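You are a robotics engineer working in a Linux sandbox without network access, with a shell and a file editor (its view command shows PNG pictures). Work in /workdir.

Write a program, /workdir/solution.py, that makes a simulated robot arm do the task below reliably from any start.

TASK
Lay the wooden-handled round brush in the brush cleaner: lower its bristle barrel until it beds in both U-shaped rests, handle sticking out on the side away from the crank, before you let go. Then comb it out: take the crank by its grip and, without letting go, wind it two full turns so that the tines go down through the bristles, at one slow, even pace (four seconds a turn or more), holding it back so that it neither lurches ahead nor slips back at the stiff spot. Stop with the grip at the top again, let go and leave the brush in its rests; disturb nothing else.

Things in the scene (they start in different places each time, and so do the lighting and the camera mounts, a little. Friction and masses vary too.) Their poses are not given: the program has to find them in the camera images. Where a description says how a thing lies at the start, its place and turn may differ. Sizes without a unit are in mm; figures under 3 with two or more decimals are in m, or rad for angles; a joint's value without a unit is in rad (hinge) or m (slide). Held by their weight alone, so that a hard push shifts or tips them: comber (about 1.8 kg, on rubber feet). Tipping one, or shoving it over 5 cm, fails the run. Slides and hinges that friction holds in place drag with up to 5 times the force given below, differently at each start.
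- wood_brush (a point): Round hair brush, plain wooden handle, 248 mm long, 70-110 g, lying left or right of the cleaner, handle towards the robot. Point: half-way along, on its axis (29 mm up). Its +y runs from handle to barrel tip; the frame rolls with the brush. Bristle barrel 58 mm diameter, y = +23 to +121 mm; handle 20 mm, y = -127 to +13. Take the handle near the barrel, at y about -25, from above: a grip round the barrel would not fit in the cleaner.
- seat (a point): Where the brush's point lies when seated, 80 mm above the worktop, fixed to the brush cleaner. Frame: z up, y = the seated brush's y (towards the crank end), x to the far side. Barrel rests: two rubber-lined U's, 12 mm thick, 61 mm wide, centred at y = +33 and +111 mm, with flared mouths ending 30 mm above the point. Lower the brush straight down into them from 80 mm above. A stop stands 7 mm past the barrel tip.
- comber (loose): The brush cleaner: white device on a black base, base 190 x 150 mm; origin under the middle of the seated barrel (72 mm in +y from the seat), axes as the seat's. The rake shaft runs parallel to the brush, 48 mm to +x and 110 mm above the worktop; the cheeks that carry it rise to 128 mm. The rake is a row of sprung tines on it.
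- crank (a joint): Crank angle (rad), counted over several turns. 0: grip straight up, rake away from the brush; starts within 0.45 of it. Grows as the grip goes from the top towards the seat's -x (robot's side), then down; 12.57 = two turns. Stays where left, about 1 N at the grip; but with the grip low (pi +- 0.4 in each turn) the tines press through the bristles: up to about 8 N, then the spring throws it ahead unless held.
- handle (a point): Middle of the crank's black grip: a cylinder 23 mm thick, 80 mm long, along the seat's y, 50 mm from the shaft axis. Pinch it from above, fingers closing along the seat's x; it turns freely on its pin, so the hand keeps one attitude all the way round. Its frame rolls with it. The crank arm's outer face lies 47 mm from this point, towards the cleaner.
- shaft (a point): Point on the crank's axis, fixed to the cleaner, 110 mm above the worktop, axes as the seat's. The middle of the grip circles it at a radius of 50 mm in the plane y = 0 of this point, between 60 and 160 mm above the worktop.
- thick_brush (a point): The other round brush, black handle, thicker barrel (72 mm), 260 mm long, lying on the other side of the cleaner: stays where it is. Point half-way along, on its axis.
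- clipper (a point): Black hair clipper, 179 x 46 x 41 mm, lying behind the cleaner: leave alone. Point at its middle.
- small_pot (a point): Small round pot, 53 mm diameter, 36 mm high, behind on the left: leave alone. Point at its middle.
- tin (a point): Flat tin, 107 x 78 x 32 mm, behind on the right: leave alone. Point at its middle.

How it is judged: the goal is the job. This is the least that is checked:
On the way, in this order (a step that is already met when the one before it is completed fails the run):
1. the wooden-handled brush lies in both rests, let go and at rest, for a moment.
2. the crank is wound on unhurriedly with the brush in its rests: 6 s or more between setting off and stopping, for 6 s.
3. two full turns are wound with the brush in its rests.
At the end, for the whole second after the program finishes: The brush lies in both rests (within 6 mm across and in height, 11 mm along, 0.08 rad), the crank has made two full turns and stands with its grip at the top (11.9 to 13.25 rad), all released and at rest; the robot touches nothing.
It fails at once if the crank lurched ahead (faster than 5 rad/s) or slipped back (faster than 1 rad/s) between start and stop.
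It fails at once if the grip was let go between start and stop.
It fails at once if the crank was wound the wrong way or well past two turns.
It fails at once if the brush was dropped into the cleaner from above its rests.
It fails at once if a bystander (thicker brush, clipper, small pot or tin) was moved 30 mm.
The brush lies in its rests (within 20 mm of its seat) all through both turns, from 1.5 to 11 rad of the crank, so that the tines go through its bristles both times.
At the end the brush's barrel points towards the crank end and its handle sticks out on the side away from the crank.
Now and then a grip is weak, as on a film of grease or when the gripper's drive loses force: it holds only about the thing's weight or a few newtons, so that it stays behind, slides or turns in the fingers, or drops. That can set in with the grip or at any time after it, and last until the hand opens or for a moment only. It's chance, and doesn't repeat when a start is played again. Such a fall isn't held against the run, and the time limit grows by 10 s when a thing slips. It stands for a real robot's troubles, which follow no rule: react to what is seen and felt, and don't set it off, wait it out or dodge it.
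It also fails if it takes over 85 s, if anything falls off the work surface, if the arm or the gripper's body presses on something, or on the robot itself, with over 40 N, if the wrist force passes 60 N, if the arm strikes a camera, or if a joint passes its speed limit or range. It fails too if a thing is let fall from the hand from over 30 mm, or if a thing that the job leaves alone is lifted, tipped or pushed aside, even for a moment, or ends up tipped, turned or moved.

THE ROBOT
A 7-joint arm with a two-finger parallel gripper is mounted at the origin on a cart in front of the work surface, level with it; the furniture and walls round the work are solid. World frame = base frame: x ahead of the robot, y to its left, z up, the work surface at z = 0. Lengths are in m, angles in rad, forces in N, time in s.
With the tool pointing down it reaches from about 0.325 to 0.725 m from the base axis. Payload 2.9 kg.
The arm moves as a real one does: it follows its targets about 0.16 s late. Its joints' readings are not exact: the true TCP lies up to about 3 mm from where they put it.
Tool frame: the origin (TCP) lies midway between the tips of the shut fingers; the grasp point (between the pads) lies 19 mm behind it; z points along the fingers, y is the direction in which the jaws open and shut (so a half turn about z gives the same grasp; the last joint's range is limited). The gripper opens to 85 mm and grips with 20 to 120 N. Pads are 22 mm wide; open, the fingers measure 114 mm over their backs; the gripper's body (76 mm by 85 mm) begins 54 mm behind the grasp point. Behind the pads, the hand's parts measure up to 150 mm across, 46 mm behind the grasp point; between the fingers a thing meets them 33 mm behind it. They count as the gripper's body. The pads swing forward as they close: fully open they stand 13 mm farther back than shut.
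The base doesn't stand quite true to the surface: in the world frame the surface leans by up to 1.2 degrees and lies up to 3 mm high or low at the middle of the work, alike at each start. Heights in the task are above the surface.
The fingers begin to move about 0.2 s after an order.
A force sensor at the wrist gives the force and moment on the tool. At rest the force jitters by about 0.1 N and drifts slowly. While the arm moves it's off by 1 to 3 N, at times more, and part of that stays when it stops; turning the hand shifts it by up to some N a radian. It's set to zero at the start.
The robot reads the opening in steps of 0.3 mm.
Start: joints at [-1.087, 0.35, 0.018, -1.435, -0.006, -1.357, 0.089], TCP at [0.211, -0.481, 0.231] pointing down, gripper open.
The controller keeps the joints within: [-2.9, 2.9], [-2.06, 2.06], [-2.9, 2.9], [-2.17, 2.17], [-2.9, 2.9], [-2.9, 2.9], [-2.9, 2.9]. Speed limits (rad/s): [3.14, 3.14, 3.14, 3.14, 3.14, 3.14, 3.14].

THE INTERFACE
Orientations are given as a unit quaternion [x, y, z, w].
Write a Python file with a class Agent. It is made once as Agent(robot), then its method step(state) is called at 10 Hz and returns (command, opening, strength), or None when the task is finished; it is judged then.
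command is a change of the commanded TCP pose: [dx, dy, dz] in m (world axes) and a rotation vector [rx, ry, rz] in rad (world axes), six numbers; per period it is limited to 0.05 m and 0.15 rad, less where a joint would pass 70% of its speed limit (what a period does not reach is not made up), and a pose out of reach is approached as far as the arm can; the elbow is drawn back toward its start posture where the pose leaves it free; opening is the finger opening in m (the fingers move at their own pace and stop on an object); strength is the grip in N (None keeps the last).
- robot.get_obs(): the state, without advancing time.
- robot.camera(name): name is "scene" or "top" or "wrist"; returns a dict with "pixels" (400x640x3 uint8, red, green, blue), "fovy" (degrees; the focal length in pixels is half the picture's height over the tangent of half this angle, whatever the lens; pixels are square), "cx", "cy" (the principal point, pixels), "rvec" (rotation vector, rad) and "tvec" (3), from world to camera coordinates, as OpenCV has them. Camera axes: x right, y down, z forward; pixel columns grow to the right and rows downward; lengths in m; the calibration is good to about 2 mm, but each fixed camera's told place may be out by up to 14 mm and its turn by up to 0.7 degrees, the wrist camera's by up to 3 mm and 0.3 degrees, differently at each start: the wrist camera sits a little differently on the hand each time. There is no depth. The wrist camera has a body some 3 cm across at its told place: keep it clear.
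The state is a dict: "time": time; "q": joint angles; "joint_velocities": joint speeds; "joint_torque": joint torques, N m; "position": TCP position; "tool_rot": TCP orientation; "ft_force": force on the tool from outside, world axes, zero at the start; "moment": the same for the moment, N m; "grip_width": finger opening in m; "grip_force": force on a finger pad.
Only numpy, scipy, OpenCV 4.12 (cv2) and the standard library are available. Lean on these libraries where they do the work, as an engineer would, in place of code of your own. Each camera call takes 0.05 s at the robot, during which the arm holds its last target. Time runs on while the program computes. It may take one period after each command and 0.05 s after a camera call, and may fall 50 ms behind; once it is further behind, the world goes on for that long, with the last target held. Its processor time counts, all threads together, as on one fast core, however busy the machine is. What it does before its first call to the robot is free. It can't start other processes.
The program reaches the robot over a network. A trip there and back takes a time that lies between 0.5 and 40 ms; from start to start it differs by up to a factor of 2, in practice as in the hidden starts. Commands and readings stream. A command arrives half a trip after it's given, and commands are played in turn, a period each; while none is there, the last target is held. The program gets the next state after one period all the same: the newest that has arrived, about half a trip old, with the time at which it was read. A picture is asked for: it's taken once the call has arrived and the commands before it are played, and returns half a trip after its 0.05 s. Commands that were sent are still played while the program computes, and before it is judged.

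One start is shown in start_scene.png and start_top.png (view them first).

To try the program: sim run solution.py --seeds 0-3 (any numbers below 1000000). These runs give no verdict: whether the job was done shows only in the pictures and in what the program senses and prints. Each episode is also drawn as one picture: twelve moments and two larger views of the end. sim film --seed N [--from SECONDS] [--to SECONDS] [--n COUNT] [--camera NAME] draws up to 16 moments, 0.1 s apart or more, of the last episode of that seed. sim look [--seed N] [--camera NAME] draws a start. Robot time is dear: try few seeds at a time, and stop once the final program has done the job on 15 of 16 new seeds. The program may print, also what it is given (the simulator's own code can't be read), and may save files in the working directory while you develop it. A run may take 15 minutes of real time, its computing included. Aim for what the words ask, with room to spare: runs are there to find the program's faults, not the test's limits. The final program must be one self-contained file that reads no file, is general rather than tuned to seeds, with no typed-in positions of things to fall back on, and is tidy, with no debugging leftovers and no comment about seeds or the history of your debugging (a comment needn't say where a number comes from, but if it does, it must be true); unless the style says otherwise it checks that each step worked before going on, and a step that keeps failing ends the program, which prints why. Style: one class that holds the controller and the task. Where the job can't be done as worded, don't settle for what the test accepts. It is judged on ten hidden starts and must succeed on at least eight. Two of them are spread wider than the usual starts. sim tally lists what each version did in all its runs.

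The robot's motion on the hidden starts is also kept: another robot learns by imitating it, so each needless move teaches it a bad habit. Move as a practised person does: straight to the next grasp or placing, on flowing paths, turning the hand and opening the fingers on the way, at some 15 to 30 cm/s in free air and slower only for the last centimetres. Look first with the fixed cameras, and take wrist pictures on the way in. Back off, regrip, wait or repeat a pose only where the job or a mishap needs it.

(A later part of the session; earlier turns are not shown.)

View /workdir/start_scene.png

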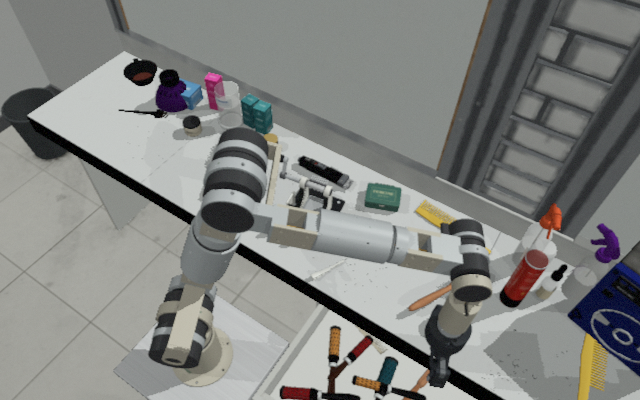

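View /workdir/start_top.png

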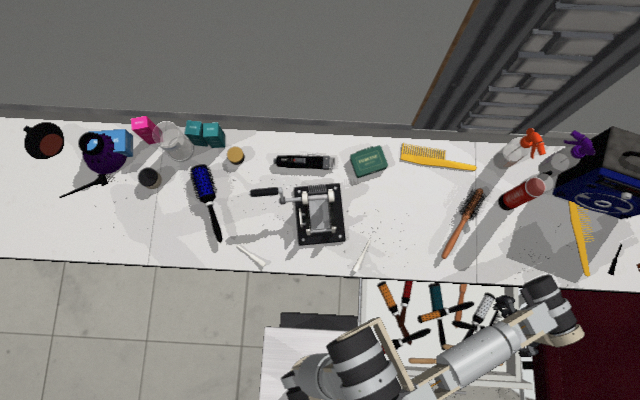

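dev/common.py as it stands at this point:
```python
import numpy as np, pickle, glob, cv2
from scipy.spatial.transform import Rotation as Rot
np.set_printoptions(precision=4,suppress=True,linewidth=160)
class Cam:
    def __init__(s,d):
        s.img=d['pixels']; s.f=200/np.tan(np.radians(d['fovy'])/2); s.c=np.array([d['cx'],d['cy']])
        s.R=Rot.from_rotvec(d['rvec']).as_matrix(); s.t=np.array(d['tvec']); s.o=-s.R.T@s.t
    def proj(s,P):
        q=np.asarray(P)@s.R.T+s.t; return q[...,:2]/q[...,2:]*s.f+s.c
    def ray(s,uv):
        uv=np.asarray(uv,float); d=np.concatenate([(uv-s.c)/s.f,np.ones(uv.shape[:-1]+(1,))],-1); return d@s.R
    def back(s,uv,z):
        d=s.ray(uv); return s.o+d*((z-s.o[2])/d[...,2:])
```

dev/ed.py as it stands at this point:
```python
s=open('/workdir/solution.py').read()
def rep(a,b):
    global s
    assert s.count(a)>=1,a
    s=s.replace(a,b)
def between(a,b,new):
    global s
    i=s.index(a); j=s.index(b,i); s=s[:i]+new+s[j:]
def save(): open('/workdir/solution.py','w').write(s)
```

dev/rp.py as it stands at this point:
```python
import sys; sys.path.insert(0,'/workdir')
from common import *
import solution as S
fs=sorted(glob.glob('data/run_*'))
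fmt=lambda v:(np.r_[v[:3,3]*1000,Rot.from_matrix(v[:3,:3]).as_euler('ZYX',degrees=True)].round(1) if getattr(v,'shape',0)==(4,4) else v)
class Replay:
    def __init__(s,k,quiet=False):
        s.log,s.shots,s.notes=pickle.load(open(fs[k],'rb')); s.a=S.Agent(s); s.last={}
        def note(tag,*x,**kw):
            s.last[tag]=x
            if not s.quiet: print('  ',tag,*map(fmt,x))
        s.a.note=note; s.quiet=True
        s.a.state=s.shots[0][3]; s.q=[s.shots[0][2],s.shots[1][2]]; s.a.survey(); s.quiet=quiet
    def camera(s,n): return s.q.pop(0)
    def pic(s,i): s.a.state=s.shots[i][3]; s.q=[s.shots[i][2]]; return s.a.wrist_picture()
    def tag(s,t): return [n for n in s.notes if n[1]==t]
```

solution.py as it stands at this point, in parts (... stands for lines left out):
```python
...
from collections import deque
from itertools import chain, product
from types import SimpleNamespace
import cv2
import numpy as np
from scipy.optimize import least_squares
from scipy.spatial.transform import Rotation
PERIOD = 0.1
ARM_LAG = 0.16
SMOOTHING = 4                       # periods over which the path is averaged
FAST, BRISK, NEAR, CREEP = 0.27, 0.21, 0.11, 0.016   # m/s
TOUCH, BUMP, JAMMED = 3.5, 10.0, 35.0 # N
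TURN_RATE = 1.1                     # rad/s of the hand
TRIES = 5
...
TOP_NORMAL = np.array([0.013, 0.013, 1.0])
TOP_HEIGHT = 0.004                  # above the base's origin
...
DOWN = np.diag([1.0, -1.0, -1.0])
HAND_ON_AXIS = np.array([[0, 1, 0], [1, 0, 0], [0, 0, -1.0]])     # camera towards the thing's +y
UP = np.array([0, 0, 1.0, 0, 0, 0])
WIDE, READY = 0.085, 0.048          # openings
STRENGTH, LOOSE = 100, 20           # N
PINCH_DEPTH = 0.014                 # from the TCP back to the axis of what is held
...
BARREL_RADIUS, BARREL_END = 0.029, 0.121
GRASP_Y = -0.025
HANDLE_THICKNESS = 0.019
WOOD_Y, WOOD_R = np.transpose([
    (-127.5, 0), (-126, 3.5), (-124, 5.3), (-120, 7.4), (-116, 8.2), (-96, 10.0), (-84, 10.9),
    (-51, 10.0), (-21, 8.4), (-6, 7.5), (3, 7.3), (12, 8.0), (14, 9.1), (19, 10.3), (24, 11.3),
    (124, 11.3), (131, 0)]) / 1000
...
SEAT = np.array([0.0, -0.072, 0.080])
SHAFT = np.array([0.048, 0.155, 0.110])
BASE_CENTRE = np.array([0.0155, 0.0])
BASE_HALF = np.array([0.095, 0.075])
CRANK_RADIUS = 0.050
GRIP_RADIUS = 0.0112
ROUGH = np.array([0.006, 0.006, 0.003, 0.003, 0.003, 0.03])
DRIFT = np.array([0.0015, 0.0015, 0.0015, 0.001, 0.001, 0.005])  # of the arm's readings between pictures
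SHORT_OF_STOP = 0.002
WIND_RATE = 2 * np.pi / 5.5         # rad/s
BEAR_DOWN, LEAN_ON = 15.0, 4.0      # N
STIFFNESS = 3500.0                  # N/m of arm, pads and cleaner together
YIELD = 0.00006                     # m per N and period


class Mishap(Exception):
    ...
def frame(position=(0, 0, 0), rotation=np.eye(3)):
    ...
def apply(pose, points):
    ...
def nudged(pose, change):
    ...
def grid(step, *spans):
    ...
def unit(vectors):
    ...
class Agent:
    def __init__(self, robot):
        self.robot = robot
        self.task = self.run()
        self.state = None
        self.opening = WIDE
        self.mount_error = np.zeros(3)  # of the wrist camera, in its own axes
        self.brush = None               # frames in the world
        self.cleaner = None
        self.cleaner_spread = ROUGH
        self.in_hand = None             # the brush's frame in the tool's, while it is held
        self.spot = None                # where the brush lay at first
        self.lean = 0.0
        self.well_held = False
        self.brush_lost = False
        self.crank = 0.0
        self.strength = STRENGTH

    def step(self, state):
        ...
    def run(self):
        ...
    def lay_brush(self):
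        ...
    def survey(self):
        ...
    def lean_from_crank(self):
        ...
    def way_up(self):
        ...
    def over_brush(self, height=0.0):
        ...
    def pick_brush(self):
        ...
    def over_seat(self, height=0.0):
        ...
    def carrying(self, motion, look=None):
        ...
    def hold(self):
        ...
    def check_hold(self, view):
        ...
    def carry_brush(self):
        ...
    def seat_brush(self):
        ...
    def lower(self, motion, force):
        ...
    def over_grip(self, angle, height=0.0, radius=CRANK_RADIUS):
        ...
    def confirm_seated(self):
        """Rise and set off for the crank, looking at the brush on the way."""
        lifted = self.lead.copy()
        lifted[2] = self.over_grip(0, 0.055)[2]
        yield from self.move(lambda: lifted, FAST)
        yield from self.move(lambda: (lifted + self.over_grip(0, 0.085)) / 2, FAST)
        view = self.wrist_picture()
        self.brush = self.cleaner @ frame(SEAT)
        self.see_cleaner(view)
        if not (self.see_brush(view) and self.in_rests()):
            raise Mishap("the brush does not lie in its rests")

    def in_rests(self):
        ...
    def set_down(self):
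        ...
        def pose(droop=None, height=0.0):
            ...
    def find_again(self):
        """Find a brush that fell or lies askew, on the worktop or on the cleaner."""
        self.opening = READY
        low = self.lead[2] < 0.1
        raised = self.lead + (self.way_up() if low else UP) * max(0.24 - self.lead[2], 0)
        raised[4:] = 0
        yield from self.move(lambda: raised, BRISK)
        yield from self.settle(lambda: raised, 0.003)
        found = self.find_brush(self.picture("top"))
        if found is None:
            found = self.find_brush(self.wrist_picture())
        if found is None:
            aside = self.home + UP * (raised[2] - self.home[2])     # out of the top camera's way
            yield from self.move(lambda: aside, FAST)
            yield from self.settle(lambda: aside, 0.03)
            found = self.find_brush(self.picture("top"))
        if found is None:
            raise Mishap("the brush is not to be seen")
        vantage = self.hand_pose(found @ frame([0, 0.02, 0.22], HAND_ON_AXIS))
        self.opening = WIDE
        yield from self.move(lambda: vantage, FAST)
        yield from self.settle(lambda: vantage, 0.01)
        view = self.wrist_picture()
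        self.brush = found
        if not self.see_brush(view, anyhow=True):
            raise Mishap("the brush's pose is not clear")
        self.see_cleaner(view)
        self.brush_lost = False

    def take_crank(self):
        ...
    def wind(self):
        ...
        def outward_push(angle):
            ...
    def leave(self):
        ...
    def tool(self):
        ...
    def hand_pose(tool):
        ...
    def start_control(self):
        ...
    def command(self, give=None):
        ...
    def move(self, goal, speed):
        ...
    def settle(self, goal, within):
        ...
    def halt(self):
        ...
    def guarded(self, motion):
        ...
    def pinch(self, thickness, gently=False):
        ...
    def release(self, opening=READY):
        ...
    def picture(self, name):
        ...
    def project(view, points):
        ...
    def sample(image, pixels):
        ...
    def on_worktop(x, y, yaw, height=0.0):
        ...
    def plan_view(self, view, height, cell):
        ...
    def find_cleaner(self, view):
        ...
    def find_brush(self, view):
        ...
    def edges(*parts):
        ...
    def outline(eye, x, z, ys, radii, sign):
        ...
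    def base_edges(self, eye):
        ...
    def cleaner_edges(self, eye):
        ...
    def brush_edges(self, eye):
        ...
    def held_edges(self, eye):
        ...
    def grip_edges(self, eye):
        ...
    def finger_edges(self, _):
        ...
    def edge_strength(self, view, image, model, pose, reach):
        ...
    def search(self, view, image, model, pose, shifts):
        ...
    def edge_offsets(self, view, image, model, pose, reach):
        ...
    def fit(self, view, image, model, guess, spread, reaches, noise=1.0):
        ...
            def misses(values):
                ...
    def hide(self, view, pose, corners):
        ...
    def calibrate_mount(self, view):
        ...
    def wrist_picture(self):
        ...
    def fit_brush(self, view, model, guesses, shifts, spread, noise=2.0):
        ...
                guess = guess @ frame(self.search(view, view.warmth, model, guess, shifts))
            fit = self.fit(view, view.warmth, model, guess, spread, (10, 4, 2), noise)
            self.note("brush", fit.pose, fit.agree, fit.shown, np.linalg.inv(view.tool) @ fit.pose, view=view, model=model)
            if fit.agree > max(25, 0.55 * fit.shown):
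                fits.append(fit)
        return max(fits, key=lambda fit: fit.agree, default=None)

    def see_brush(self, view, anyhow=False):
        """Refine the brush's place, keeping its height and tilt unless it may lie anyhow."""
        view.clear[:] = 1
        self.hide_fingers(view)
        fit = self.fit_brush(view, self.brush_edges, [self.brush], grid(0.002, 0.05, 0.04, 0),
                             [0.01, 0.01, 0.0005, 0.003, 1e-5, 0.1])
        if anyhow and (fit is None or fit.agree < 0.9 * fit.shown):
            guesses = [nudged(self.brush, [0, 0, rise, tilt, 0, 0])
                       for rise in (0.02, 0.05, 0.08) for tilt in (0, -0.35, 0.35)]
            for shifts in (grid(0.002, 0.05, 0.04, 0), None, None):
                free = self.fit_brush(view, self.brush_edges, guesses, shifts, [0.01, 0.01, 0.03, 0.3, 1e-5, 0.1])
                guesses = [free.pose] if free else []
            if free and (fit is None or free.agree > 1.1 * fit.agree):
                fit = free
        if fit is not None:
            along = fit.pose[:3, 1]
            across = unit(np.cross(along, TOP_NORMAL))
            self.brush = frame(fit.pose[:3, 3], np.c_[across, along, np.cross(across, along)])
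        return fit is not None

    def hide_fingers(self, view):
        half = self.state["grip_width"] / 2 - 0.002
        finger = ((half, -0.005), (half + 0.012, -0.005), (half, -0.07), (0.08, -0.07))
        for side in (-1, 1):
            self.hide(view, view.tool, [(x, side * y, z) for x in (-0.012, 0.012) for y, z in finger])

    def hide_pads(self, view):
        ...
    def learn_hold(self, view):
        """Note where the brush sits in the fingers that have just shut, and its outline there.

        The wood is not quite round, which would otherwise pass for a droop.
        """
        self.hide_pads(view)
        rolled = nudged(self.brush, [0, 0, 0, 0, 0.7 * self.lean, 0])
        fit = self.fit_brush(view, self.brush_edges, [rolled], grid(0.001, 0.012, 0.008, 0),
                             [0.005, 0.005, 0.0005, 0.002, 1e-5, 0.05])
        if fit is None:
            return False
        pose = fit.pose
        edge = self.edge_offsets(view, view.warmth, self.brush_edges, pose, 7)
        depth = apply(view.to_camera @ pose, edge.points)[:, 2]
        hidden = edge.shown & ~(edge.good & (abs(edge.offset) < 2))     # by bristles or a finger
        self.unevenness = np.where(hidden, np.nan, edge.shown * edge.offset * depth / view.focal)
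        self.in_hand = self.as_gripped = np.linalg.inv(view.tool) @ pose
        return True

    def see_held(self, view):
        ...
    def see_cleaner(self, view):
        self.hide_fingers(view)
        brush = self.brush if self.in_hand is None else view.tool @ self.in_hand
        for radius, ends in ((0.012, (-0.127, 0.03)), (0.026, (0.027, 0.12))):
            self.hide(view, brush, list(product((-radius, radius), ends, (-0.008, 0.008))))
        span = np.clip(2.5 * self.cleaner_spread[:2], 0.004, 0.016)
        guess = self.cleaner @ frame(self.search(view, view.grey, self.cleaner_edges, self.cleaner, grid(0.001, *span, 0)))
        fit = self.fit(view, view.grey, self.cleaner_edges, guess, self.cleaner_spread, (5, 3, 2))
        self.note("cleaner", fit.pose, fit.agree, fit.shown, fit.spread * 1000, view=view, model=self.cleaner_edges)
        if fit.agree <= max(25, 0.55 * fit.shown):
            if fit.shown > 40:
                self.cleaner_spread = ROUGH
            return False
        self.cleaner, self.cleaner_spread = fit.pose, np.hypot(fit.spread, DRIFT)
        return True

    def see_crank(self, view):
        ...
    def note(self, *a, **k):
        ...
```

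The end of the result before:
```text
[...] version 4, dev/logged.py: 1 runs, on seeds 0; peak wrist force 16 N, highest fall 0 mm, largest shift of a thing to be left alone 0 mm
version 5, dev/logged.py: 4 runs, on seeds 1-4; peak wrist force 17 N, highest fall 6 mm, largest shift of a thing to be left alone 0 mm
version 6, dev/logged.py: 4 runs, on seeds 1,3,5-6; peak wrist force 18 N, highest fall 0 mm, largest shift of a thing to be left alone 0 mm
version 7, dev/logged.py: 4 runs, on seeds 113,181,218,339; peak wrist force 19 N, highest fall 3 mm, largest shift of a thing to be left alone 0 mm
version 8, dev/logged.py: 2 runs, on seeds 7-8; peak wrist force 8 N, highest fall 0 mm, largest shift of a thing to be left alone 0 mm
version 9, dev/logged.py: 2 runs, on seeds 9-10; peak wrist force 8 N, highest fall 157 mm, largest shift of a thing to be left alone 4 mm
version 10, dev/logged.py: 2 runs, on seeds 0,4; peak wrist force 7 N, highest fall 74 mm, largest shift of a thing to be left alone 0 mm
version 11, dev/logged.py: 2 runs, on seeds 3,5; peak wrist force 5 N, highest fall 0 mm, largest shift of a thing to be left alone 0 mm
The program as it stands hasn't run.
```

```bash
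cd /workdir/dev; python3 - <<'E'
from common import *
fs=sorted(glob.glob('data/run_*')); log,shots,notes=pickle.load(open(fs[-4],'rb'))
print([(i,round(s[0],1),s[1]) for i,s in enumerate(shots)])
E
python3 show.py -4 p 10 22; python3 show.py -3 n | cut -c1-170 | grep -v '^[0-5]\.'
```

View /tmp/z.png

```text
[(0, 0.0, 'top'), (1, 0.0, 'wrist'), (2, 1.3, 'wrist'), (3, 1.7, 'wrist'), (4, 2.2, 'wrist'), (5, 3.5, 'wrist'), (6, 4.0, 'wrist'), (7, 4.6, 'wrist'), (8, 5.1, 'wrist'), (9, 5.6, 'wrist'), (10, 5.9, 'wrist'), (11, 6.3, 'wrist'), (12, 7.6, 'top'), (13, 7.6, 'wrist'), (14, 8.1, 'wrist'), (15, 8.9, 'wrist'), (16, 9.1, 'wrist'), (17, 9.6, 'wrist'), (18, 10.8, 'wrist'), (19, 12.6, 'top'), (20, 12.6, 'wrist'), (21, 13.2, 'wrist'), (22, 13.9, 'wrist'), (23, 14.1, 'wrist'), (24, 14.5, 'wrist'), (25, 15.8, 'wrist'), (26, 17.6, 'top'), (27, 17.6, 'wrist'), (28, 18.2, 'wrist'), (29, 18.9, 'wrist'), (30, 19.0, 'wrist'), (31, 19.5, 'wrist'), (32, 20.7, 'wrist')]
6.13 brush [525.2  14.6 151.3 -14.5   0.5  -1. ] 0 58 [  27.1    0.1  -15.    90.7   -0.  -179.8]
6.13 brush [534.9  54.1 137.2 -10.1   1.3 -12. ] 11 67 [ 68.1   0.2  -1.8  86.4  -0.7 169.2]
6.13 brush [533.3  44.1 118.8  -8.6   3.5 -31. ] 17 69 [ 58.4   1.2  16.8  84.8  -2.9 150.1]
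6.13 brush [523.3  -0.4 137.7 -12.3   1.9 -41.9] 11 86 [ 12.4   1.9  -1.2  88.5  -1.4 139.3]
6.13 brush [524.6  -5.6 131.5 -12.6   2.7 -61.4] 15 99 [  7.9   4.5   5.2  88.9  -2.1 119.8]
7.29 brush match 0.55
7.29 brush match 0.88408697
7.89 brush [525.9  -6.6  26.4  -4.7   0.7  -0.8] 76 172 [-17.7   3.1 219.5  89.   -0.3 179.7]
7.89 brush [526.9  -2.5  49.5  -4.3   0.5 -13.3] 130 172 [-13.8   3.5 196.4  88.6  -0.1 167.2]
7.89 brush [526.7  -3.7  42.   -4.3   0.3 -18. ] 128 172 [-14.9   3.5 203.9  88.6   0.1 162.5]
7.89 brush [526.6  -5.3  48.3  -4.3   0.8 -11.4] 138 172 [-16.5   3.4 197.6  88.7  -0.4 169.1]
7.89 brush [527.4   1.6  65.1  -4.3   0.6  -7.1] 148 165 [ -9.7   3.5 180.7  88.6  -0.2 173.4]
7.89 brush [526.5  -5.3  44.9  -4.2   0.3 -13.8] 133 172 [-16.5   3.4 201.   88.6   0.1 166.7]
7.89 brush [526.9  -2.6  59.2  -4.3   0.8  -7.1] 150 172 [-13.9   3.5 186.7  88.6  -0.5 173.4]
7.89 brush [527.5   0.7  70.1  -4.4   0.7  -3.6] 148 165 [-10.7   3.7 175.8  88.7  -0.3 176.9]
7.89 brush [525.9 -15.7  57.5  -4.3   0.4  -5.9] 87 172 [-27.    3.8 188.5  88.6   0.  174.6]
7.89 brush [526.  -22.1  91.7  -4.3   1.2  17.7] 80 172 [ -33.7    4.3  154.3   88.6   -0.8 -161.8]
7.89 brush [527.1  -0.7  56.1  -4.3   0.8 -10.6] 144 172 [-12.    3.5 189.8  88.7  -0.4 169.9]
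7.89 brush [527.2   1.   58.4  -4.3   0.8 -10.7] 150 172 [-10.3   3.4 187.5  88.6  -0.5 169.8]
7.89 cleaner [540.4  92.9  -4.4 -13.9   0.7  -0.6] 87 105 [0.1329 0.1792 0.481  1.8993 1.5707 2.0146]
7.89 seated [  8.5 -21.1 -18.1   9.6  -0.1 -10.2]
7.89 lean -0.0
8.75 brush [527.2   1.9  58.7  -4.2   0.7 -10.8] 123 161 [  1.5  -2.1 174.2  90.7  -0.4 172. ]
8.9 brush [527.3   0.9  59.2  -4.3   0.7 -10.8] 124 147 [ 16.3   0.1 151.9  90.5  -0.2 174.5]
9.35 brush [527.   -2.5  60.   -4.2   0.7 -10.7] 68 127 [ 34.2   0.5  72.6  90.1  -0.1 179.7]
10.61 brush [522.6  -5.   60.5  -4.8   0.6 -10.8] 28 72 [  19.2   -2.8  -14.8   89.9    0.1 -179.9]
12.36 brush match 0.6945021
13.02 brush [528.2  26.   25.8  -6.6   0.7  -0.8] 84 165 [ -9.9   1.  222.5  91.6  -0.5 179.4]
13.02 brush [528.6  24.7  74.5  -6.    0.6 -11.8] 104 172 [-11.4   1.4 173.9  91.   -0.5 168.4]
13.02 brush [529.3  30.4  70.3  -6.    0.6 -25.6] 80 172 [ -5.6   1.5 178.   91.   -0.5 154.7]
13.02 brush [526.6   6.6  75.2  -6.1   0.7   2. ] 152 172 [ -29.6    1.   173.1   91.1   -0.6 -177.8]
13.02 brush [527.3  11.4  85.8  -6.1   0.7  -3.7] 158 172 [-24.8   1.3 162.6  91.1  -0.5 176.5]
13.02 brush [528.1  20.3  77.5  -6.    0.6 -15.4] 139 172 [-15.9   1.3 170.9  91.   -0.5 164.9]
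13.02 brush [526.3   3.9  72.8  -6.1   0.7  -1.8] 142 172 [-32.3   0.9 175.6  91.1  -0.6 178.4]
13.02 brush [527.8  14.3  93.8  -6.1   0.7  -1.6] 151 172 [-21.9   1.5 154.6  91.1  -0.5 178.6]
13.02 brush [527.1   9.9  80.2  -6.1   0.6  -5.6] 159 172 [-26.3   1.1 168.2  91.1  -0.5 174.6]
13.02 brush [526.5   5.1  78.9  -6.1   0.7  -1.4] 145 172 [-31.1   1.  169.5  91.1  -0.6 178.9]
13.02 brush [526.9   8.2  81.2  -6.1   0.6  -3.9] 161 172 [-28.    1.1 167.2  91.1  -0.5 176.3]
13.02 brush [526.7   6.4  80.4  -6.1   0.6  -3.1] 160 172 [-29.8   1.1 168.   91.1  -0.5 177.1]
13.02 cleaner [540.3  92.9  -4.5 -13.8   0.7  -0.6] 110 133 [0.1116 0.1563 0.3916 1.5253 1.3004 1.6168]
13.02 seated [  6.4 -16.2   4.    7.7  -0.1  -2.6]
13.02 lean -0.0
13.85 brush [526.6   5.9  80.3  -6.1   0.7  -3.1] 159 172 [-27.9   0.2 156.2  90.7  -0.2 178.1]
14.0 brush [526.7   4.5  80.   -6.1   0.7  -3.1] 144 163 [ -8.3   1.3 139.4  90.4  -0.1 178.8]
14.46 brush [527.2   4.5  79.9  -6.2   0.7  -3.1] 125 131 [ 29.6   1.3  74.8  89.9  -0.  180. ]
15.71 brush [526.9   4.8  79.9  -6.7   0.6  -3.1] 64 73 [  25.5   -0.1  -13.8   90.6   -0.1 -179.8]
16.57 brush [523.8  16.3 170.1 -10.4   1.   -1.6] 61 63 [  25.4   -0.2  -13.2   90.5   -0.1 -179.8]
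16.57 cleaner [540.9  92.   -4.3 -13.8   0.7  -0.6] 46 54 [0.203  0.2844 0.4092 1.4828 1.2642 3.3648]
16.92 brush [526.4  22.3 164.8 -13.4   0.3  -1.2] 58 64 [ 25.2  -0.2 -13.   90.5  -0.1 179.5]
16.92 cleaner [540.8  92.   -4.3 -13.9   0.7  -0.6] 58 68 [0.1491 0.255  0.327  1.4135 1.2153 3.103 ]
17.27 brush [525.   21.9 131.  -13.7   0.6  -1.1] 60 64 [ 25.3  -0.2 -13.3  90.5  -0.1 179.6]
17.27 cleaner [541.   91.8  -4.2 -13.9   0.7  -0.6] 58 77 [0.1208 0.1347 0.2744 1.2107 1.1551 1.8439]
18.43 seat [ 0.2433  0.2076 -0.3184]
19.73 cleaner [540.1  92.8  -4.4 -13.8   0.7  -0.6] 111 132 [0.0872 0.1391 0.3041 1.2395 1.0481 1.4712]
19.73 brush [523.4  21.7  76.2 -13.2   0.7  -0.5] 150 165 [-22.2 -10.3 124.4  89.2  -0.2 179.9]
19.73 seated [-0.2 -1.8 -0.2  0.6 -0.1  0.1]
20.48 cleaner [538.   92.5  -5.2 -13.7   0.7  -0.6] 79 106 [0.1707 0.2904 0.603  1.4962 1.2344 2.1152]
20.48 crank [619.3 233.9 152.7 -13.7   0.7  -0.6] 41 48 0.09144299365098502
20.73 cleaner [537.5  92.1  -5.5 -13.7   0.7  -0.6] 48 73 [0.2557 0.4596 0.8647 1.6825 1.4856 2.6226]
20.73 crank [618.9 233.6 152.2 -13.7   0.7  -0.6] 39 48 0.08905541287989988
```

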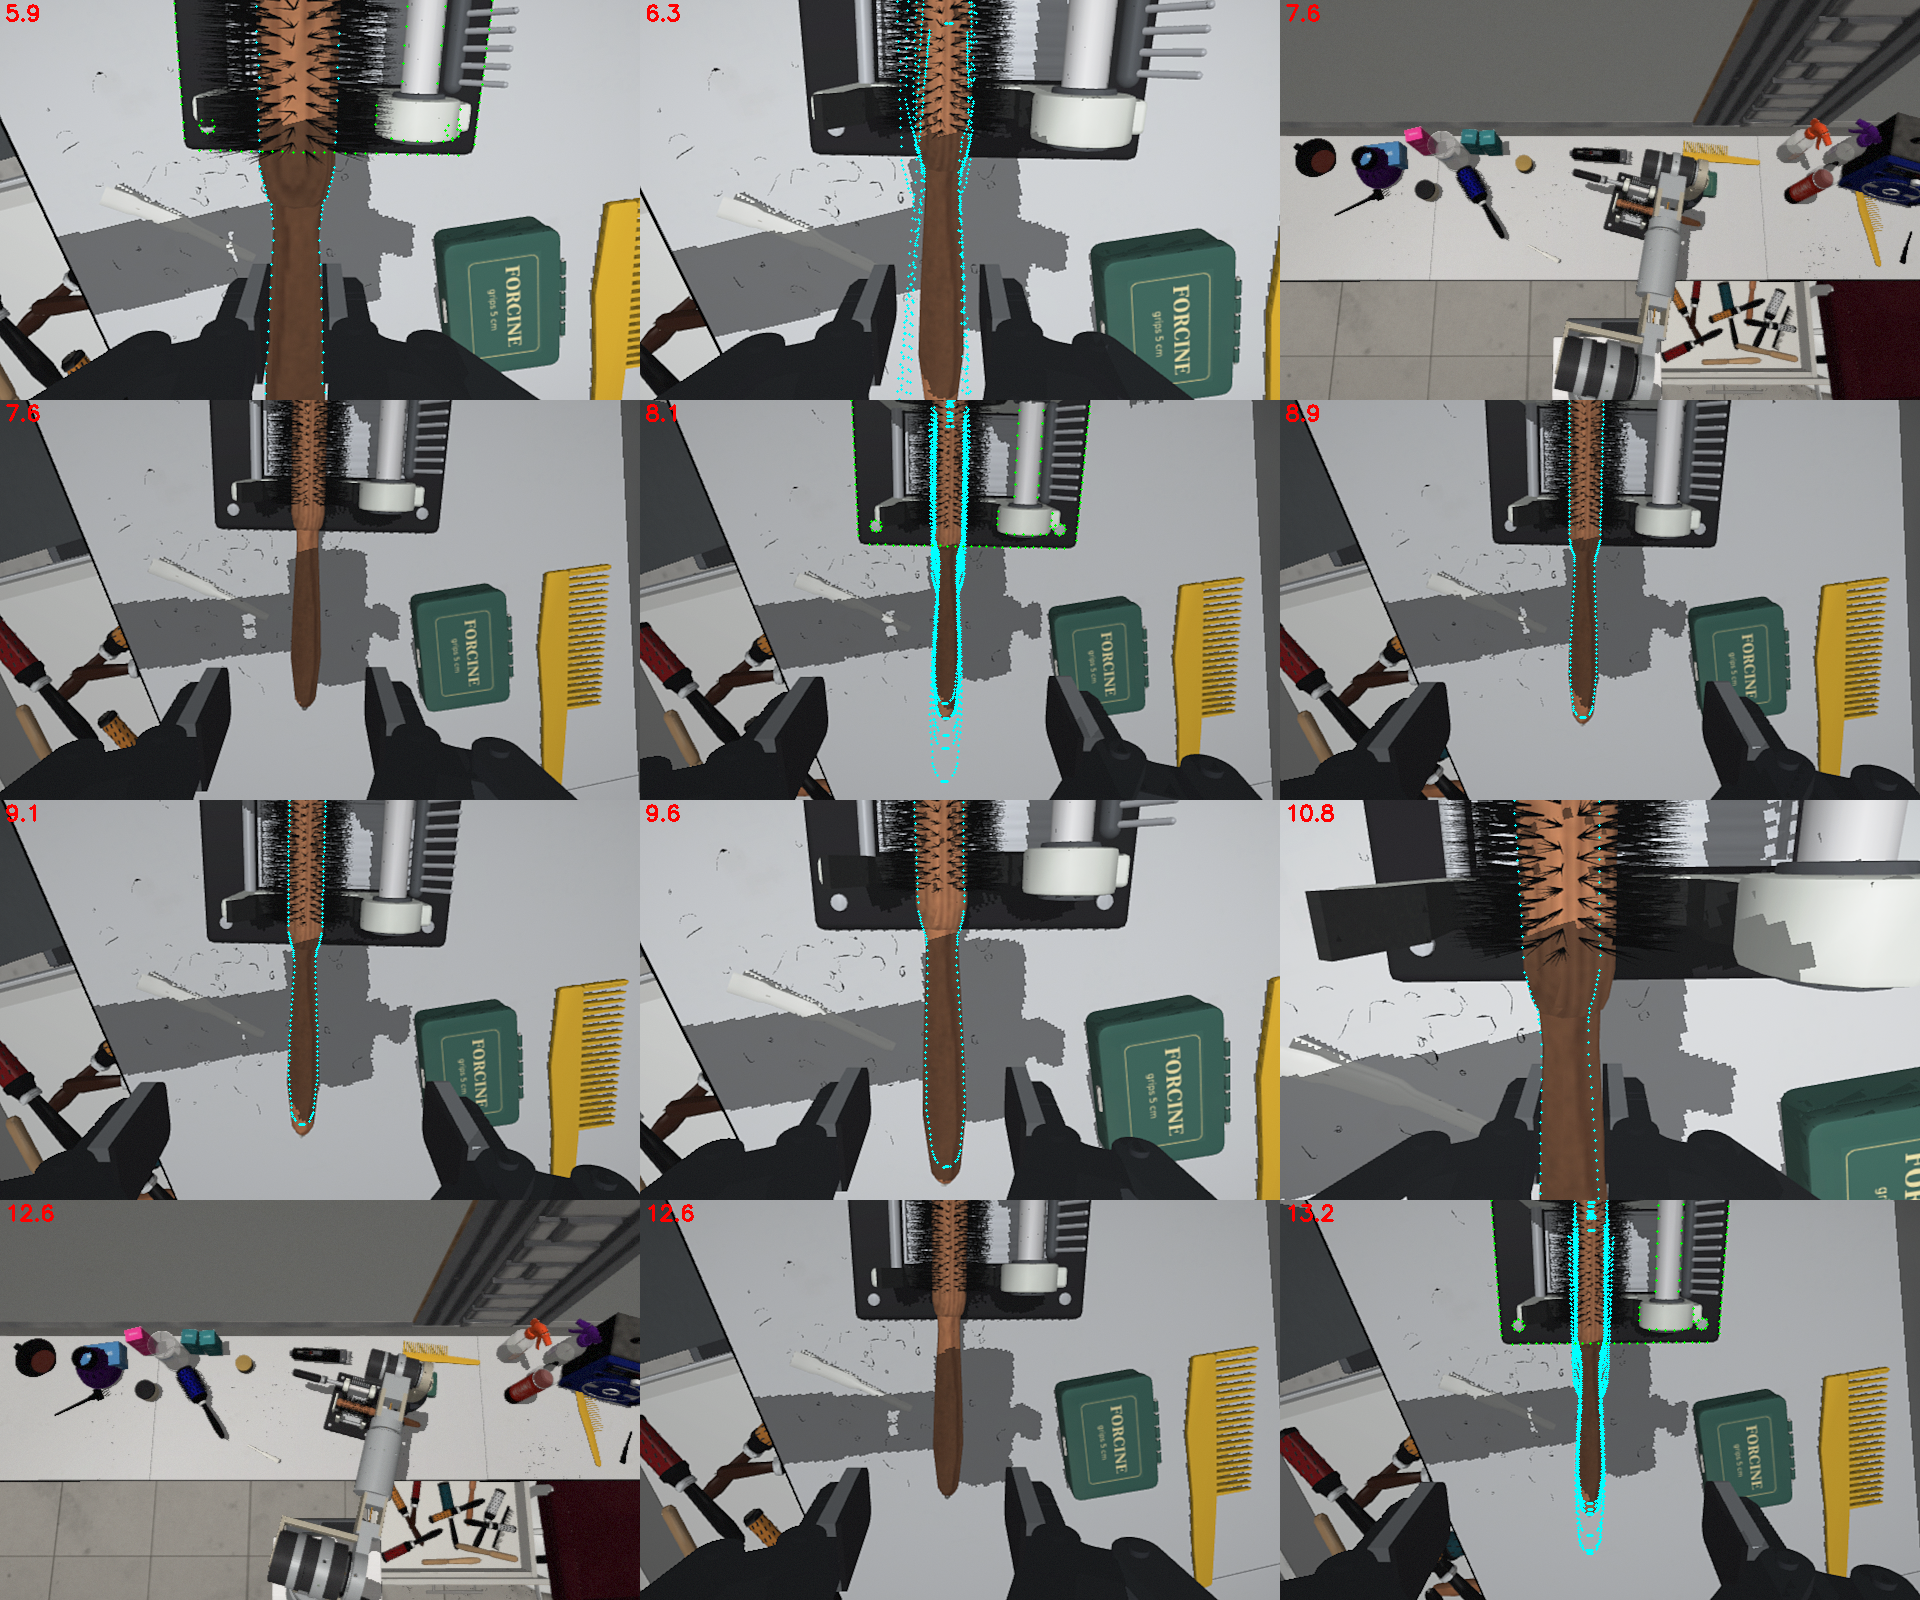

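```bash
cd /workdir/dev; cp ../solution.py v11.py; cat > e20.py <<'E'
from ed import *
between('    def see_brush(self, view, anyhow=False):','    def hide_fingers','''    def see_brush(self, view):
        """Refine the pose of the brush where it lies."""
        view.clear[:] = 1
        self.hide_fingers(view)
        fit = self.fit_brush(view, self.brush_edges, [self.brush], grid(0.002, 0.05, 0.04, 0), self.brush_spread)
        if fit is not None:
            along = fit.pose[:3, 1]
            across = unit(np.cross(along, TOP_NORMAL))
            self.brush = frame(fit.pose[:3, 3], np.c_[across, along, np.cross(across, along)])
        return fit is not None

    def see_fallen(self, view):
        """Tell whether the brush lies on the worktop, in its rests or propped up on something."""
        self.see_cleaner(view)
        view.clear[:] = 1
        self.hide_fingers(view)
        flat, shifts = self.brush, grid(0.002, 0.05, 0.04, 0)
        self.brush_spread = LEVEL
        fit = self.fit_brush(view, self.brush_edges, [flat, self.cleaner @ frame(SEAT)], shifts, LEVEL)
        if fit is None or fit.agree < 0.9 * fit.shown:
            guesses = [nudged(flat, [0, 0, rise, tilt, 0, 0])
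                       for rise in (0.02, 0.04, 0.06, 0.08) for tilt in (0, -0.25, 0.25)]
            propped = self.fit_brush(view, self.brush_edges, guesses, shifts, PROPPED)
            if propped is not None and (fit is None or propped.agree > 1.05 * fit.agree):
                fit, self.brush_spread = propped, PROPPED
        if fit is None:
            return False
        self.brush = fit.pose
        return self.see_brush(view)

''')
rep('''        view = self.wrist_picture()
        self.brush = found
        if not self.see_brush(view, anyhow=True):
            raise Mishap("the brush's pose is not clear")
        self.see_cleaner(view)
''','''        self.brush = found
        if not self.see_fallen(self.wrist_picture()):
            raise Mishap("the brush's pose is not clear")
''')
rep('''        fit = self.fit_brush(view, self.brush_edges, [rolled], grid(0.001, 0.012, 0.008, 0),
                             [0.005, 0.005, 0.0005, 0.002, 1e-5, 0.05])
''','''        fit = self.fit_brush(view, self.brush_edges, [rolled], grid(0.001, 0.012, 0.008, 0), 0.7 * self.brush_spread)
''')
rep('''        self.brush = self.cleaner @ frame(SEAT)
        self.see''','''        self.brush, self.brush_spread = self.cleaner @ frame(SEAT), LEVEL
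        self.see''')
rep("        self.cleaner_spread = ROUGH\n        self.in_hand","        self.brush_spread = LEVEL\n        self.cleaner_spread = ROUGH\n        self.in_hand")
rep("SHORT_OF_STOP = 0.002","LEVEL = np.array([0.01, 0.01, 0.0005, 0.003, 1e-5, 0.1])\nPROPPED = np.array([0.01, 0.01, 0.015, 0.2, 1e-5, 0.1])\nSHORT_OF_STOP = 0.002")
save()
E
python3 e20.py; cat > t20.py <<'E'
from rp import *
for k in (-6,-5,-4,-3):
    r=Replay(k,quiet=True); a=r.a
    tops=[i for i,s in enumerate(r.shots) if s[1]=='top'][1:]
    print('run',k,tops)
    cl=[n for n in r.tag('cleaner') if n[2][1]>25]
    for i in tops:
        j=i+1
        found=a.find_brush((setattr(r,'q',[r.shots[i][2]]),a.picture('top'))[1])
        if found is None:
            if r.shots[j][1]!='wrist': continue
            found=a.find_brush(r.pic(j)); j+=1
        if found is None or r.shots[j][1]!='wrist': continue
        if cl: a.cleaner=cl[0][2][0]; a.cleaner_spread=S.ROUGH
        a.brush=found; a.in_hand=None
        import time; t=time.process_time()
        ok=a.see_fallen(r.pic(j)); 
        print(j,ok,fmt(a.brush),r.last['brush'][1:3],'propped' if a.brush_spread is S.PROPPED else '',a.in_rests(),fmt(r.last['seated'][0]),'%.2f'%(time.process_time()-t))
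        for m in range(j+1,min(j+4,len(r.shots))):
            ok=a.see_brush(r.pic(m)); print('    ',m,ok,fmt(a.brush),r.last['brush'][1:3])
        if j+4<len(r.shots): print('     hold',a.learn_hold(r.pic(j+4)),fmt(r.last['brush'][3]),r.last['brush'][1:3])
E
python3 t20.py
```

```text
run -6 [10, 16]
11 True [415.3 135.9  25.9 -85.5  -0.7  -0.8] (np.int64(140), np.int64(147))  False [-47.2 296.  -47.9 -74.1   0.   -0.1] 0.16
     12 True [416.4 122.2  26.1 -85.7  -0.7  -0.8] (np.int64(134), np.int64(136))
     13 True [416.  121.7  26.  -85.6  -0.7  -0.8] (np.int64(136), np.int64(143))
     14 True [415.7 120.2  25.7 -85.6  -0.7  -0.8] (np.int64(142), np.int64(151))
     hold True [ 27.5   0.6   1.   91.5   0.1 171.7] (np.int64(60), np.int64(78))
18 True [416.5 124.9  26.2 -86.5  -0.7  -0.8] (np.int64(165), np.int64(172))  False [-45.3 285.3 -48.1 -75.   -0.1  -0. ] 0.15
     19 True [415.9 124.3  26.1 -86.5  -0.7  -0.8] (np.int64(156), np.int64(163))
     20 True [415.7 123.8  26.  -86.5  -0.7  -0.8] (np.int64(146), np.int64(153))
     21 True [415.3 122.7  25.8 -86.6  -0.7  -0.8] (np.int64(129), np.int64(136))
     hold True [  23.8   -0.4  -13.9   89.4   -6.2 -179.3] (np.int64(58), np.int64(72))
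run -5 [10]
11 True [474.3 302.2  22.7 -95.8  -0.8  -0.6] (np.int64(107), np.int64(172))  False [ -64.8  497.6  -48.2 -104.6   -0.    -0. ] 0.65
     12 True [472.1 302.2  22.6 -95.9  -0.8  -0.6] (np.int64(101), np.int64(172))
     13 True [474.9 301.6  22.1 -95.9  -0.8  -0.6] (np.int64(107), np.int64(157))
     14 True [477.6 300.6  21.9 -95.9  -0.8  -0.6] (np.int64(115), np.int64(133))
     hold True [  25.5   -0.3  -14.6   90.1   -0.  -179.2] (np.int64(54), np.int64(71))
run -4 [12, 19, 26]
14 True [ 508.9 -152.2   78.7  -16.     0.5   -0.8] (np.int64(146), np.int64(155))  True [-0.5 -3.2  0.5  0.1 -0.2 -0.1] 0.15
     15 True [ 508.9 -152.6   78.8  -16.     0.5   -0.8] (np.int64(148), np.int64(153))
     16 True [ 508.8 -153.3   78.8  -16.     0.5   -0.7] (np.int64(144), np.int64(149))
     17 True [ 509.  -154.7   78.8  -16.1    0.5   -0.7] (np.int64(124), np.int64(127))
     hold True [ 27.6   0.2 -35.2  90.2  -0.2 179.6] (np.int64(55), np.int64(62))
21 True [ 508.5 -152.    78.3  -16.9    0.5   -0.7] (np.int64(144), np.int64(155))  True [-0.9 -3.2  0.1 -0.9 -0.2  0. ] 0.64
     22 True [ 508.6 -151.9   78.3  -16.9    0.5   -0.7] (np.int64(143), np.int64(153))
     23 True [ 508.5 -152.8   78.2  -16.9    0.5   -0.6] (np.int64(138), np.int64(147))
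     24 True [ 508.7 -153.7   78.2  -17.     0.5   -0.5] (np.int64(111), np.int64(129))
     hold True [  27.9    0.1  -24.9   90.2   -0.2 -179.1] (np.int64(55), np.int64(66))
28 True [ 508.5 -152.1   78.3  -16.9    0.5   -0.7] (np.int64(142), np.int64(153))  True [-1.  -3.2  0.1 -0.8 -0.2  0. ] 0.15
     29 True [ 508.4 -152.5   78.2  -16.9    0.5   -0.7] (np.int64(145), np.int64(153))
     30 True [ 508.4 -153.1   78.   -16.9    0.5   -0.6] (np.int64(138), np.int64(145))
     31 True [ 508.3 -154.7   77.8  -16.9    0.5   -0.5] (np.int64(123), np.int64(131))
     hold True [  29.4    0.2  -28.5   90.4   -0.1 -177.8] (np.int64(53), np.int64(63))
run -3 [12, 19]
14 True [527.3   1.3  61.4  -4.2   0.7  -9.1] (np.int64(154), np.int64(165)) propped False [  8.4 -20.8 -15.    9.7  -0.1  -8.6] 0.60
     15 True [527.4   1.9  64.7  -4.3   0.7  -8.1] (np.int64(141), np.int64(159))
     16 True [527.6   1.7  67.   -4.3   0.7  -7.2] (np.int64(139), np.int64(147))
     17 True [528.1   3.3  76.   -4.4   0.7  -4.9] (np.int64(117), np.int64(125))
     hold True [  24.     0.5  -35.7   91.    -0.1 -177.5] (np.int64(47), np.int64(63))
20 True [526.9   8.4  81.1  -6.1   0.7  -4.2] (np.int64(166), np.int64(172)) propped False [  6.1 -14.2   4.6   7.7  -0.1  -3.6] 0.61
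     21 True [526.8   7.4  81.5  -6.1   0.7  -3.4] (np.int64(157), np.int64(172))
     22 True [526.8   6.   77.9  -6.1   0.7  -4.4] (np.int64(146), np.int64(161))
     23 True [527.2   5.2  77.3  -6.2   0.7  -5. ] (np.int64(122), np.int64(131))
     hold True [  24.4   -0.3  -11.5   90.9   -0.1 -178.5] (np.int64(61), np.int64(72))
```

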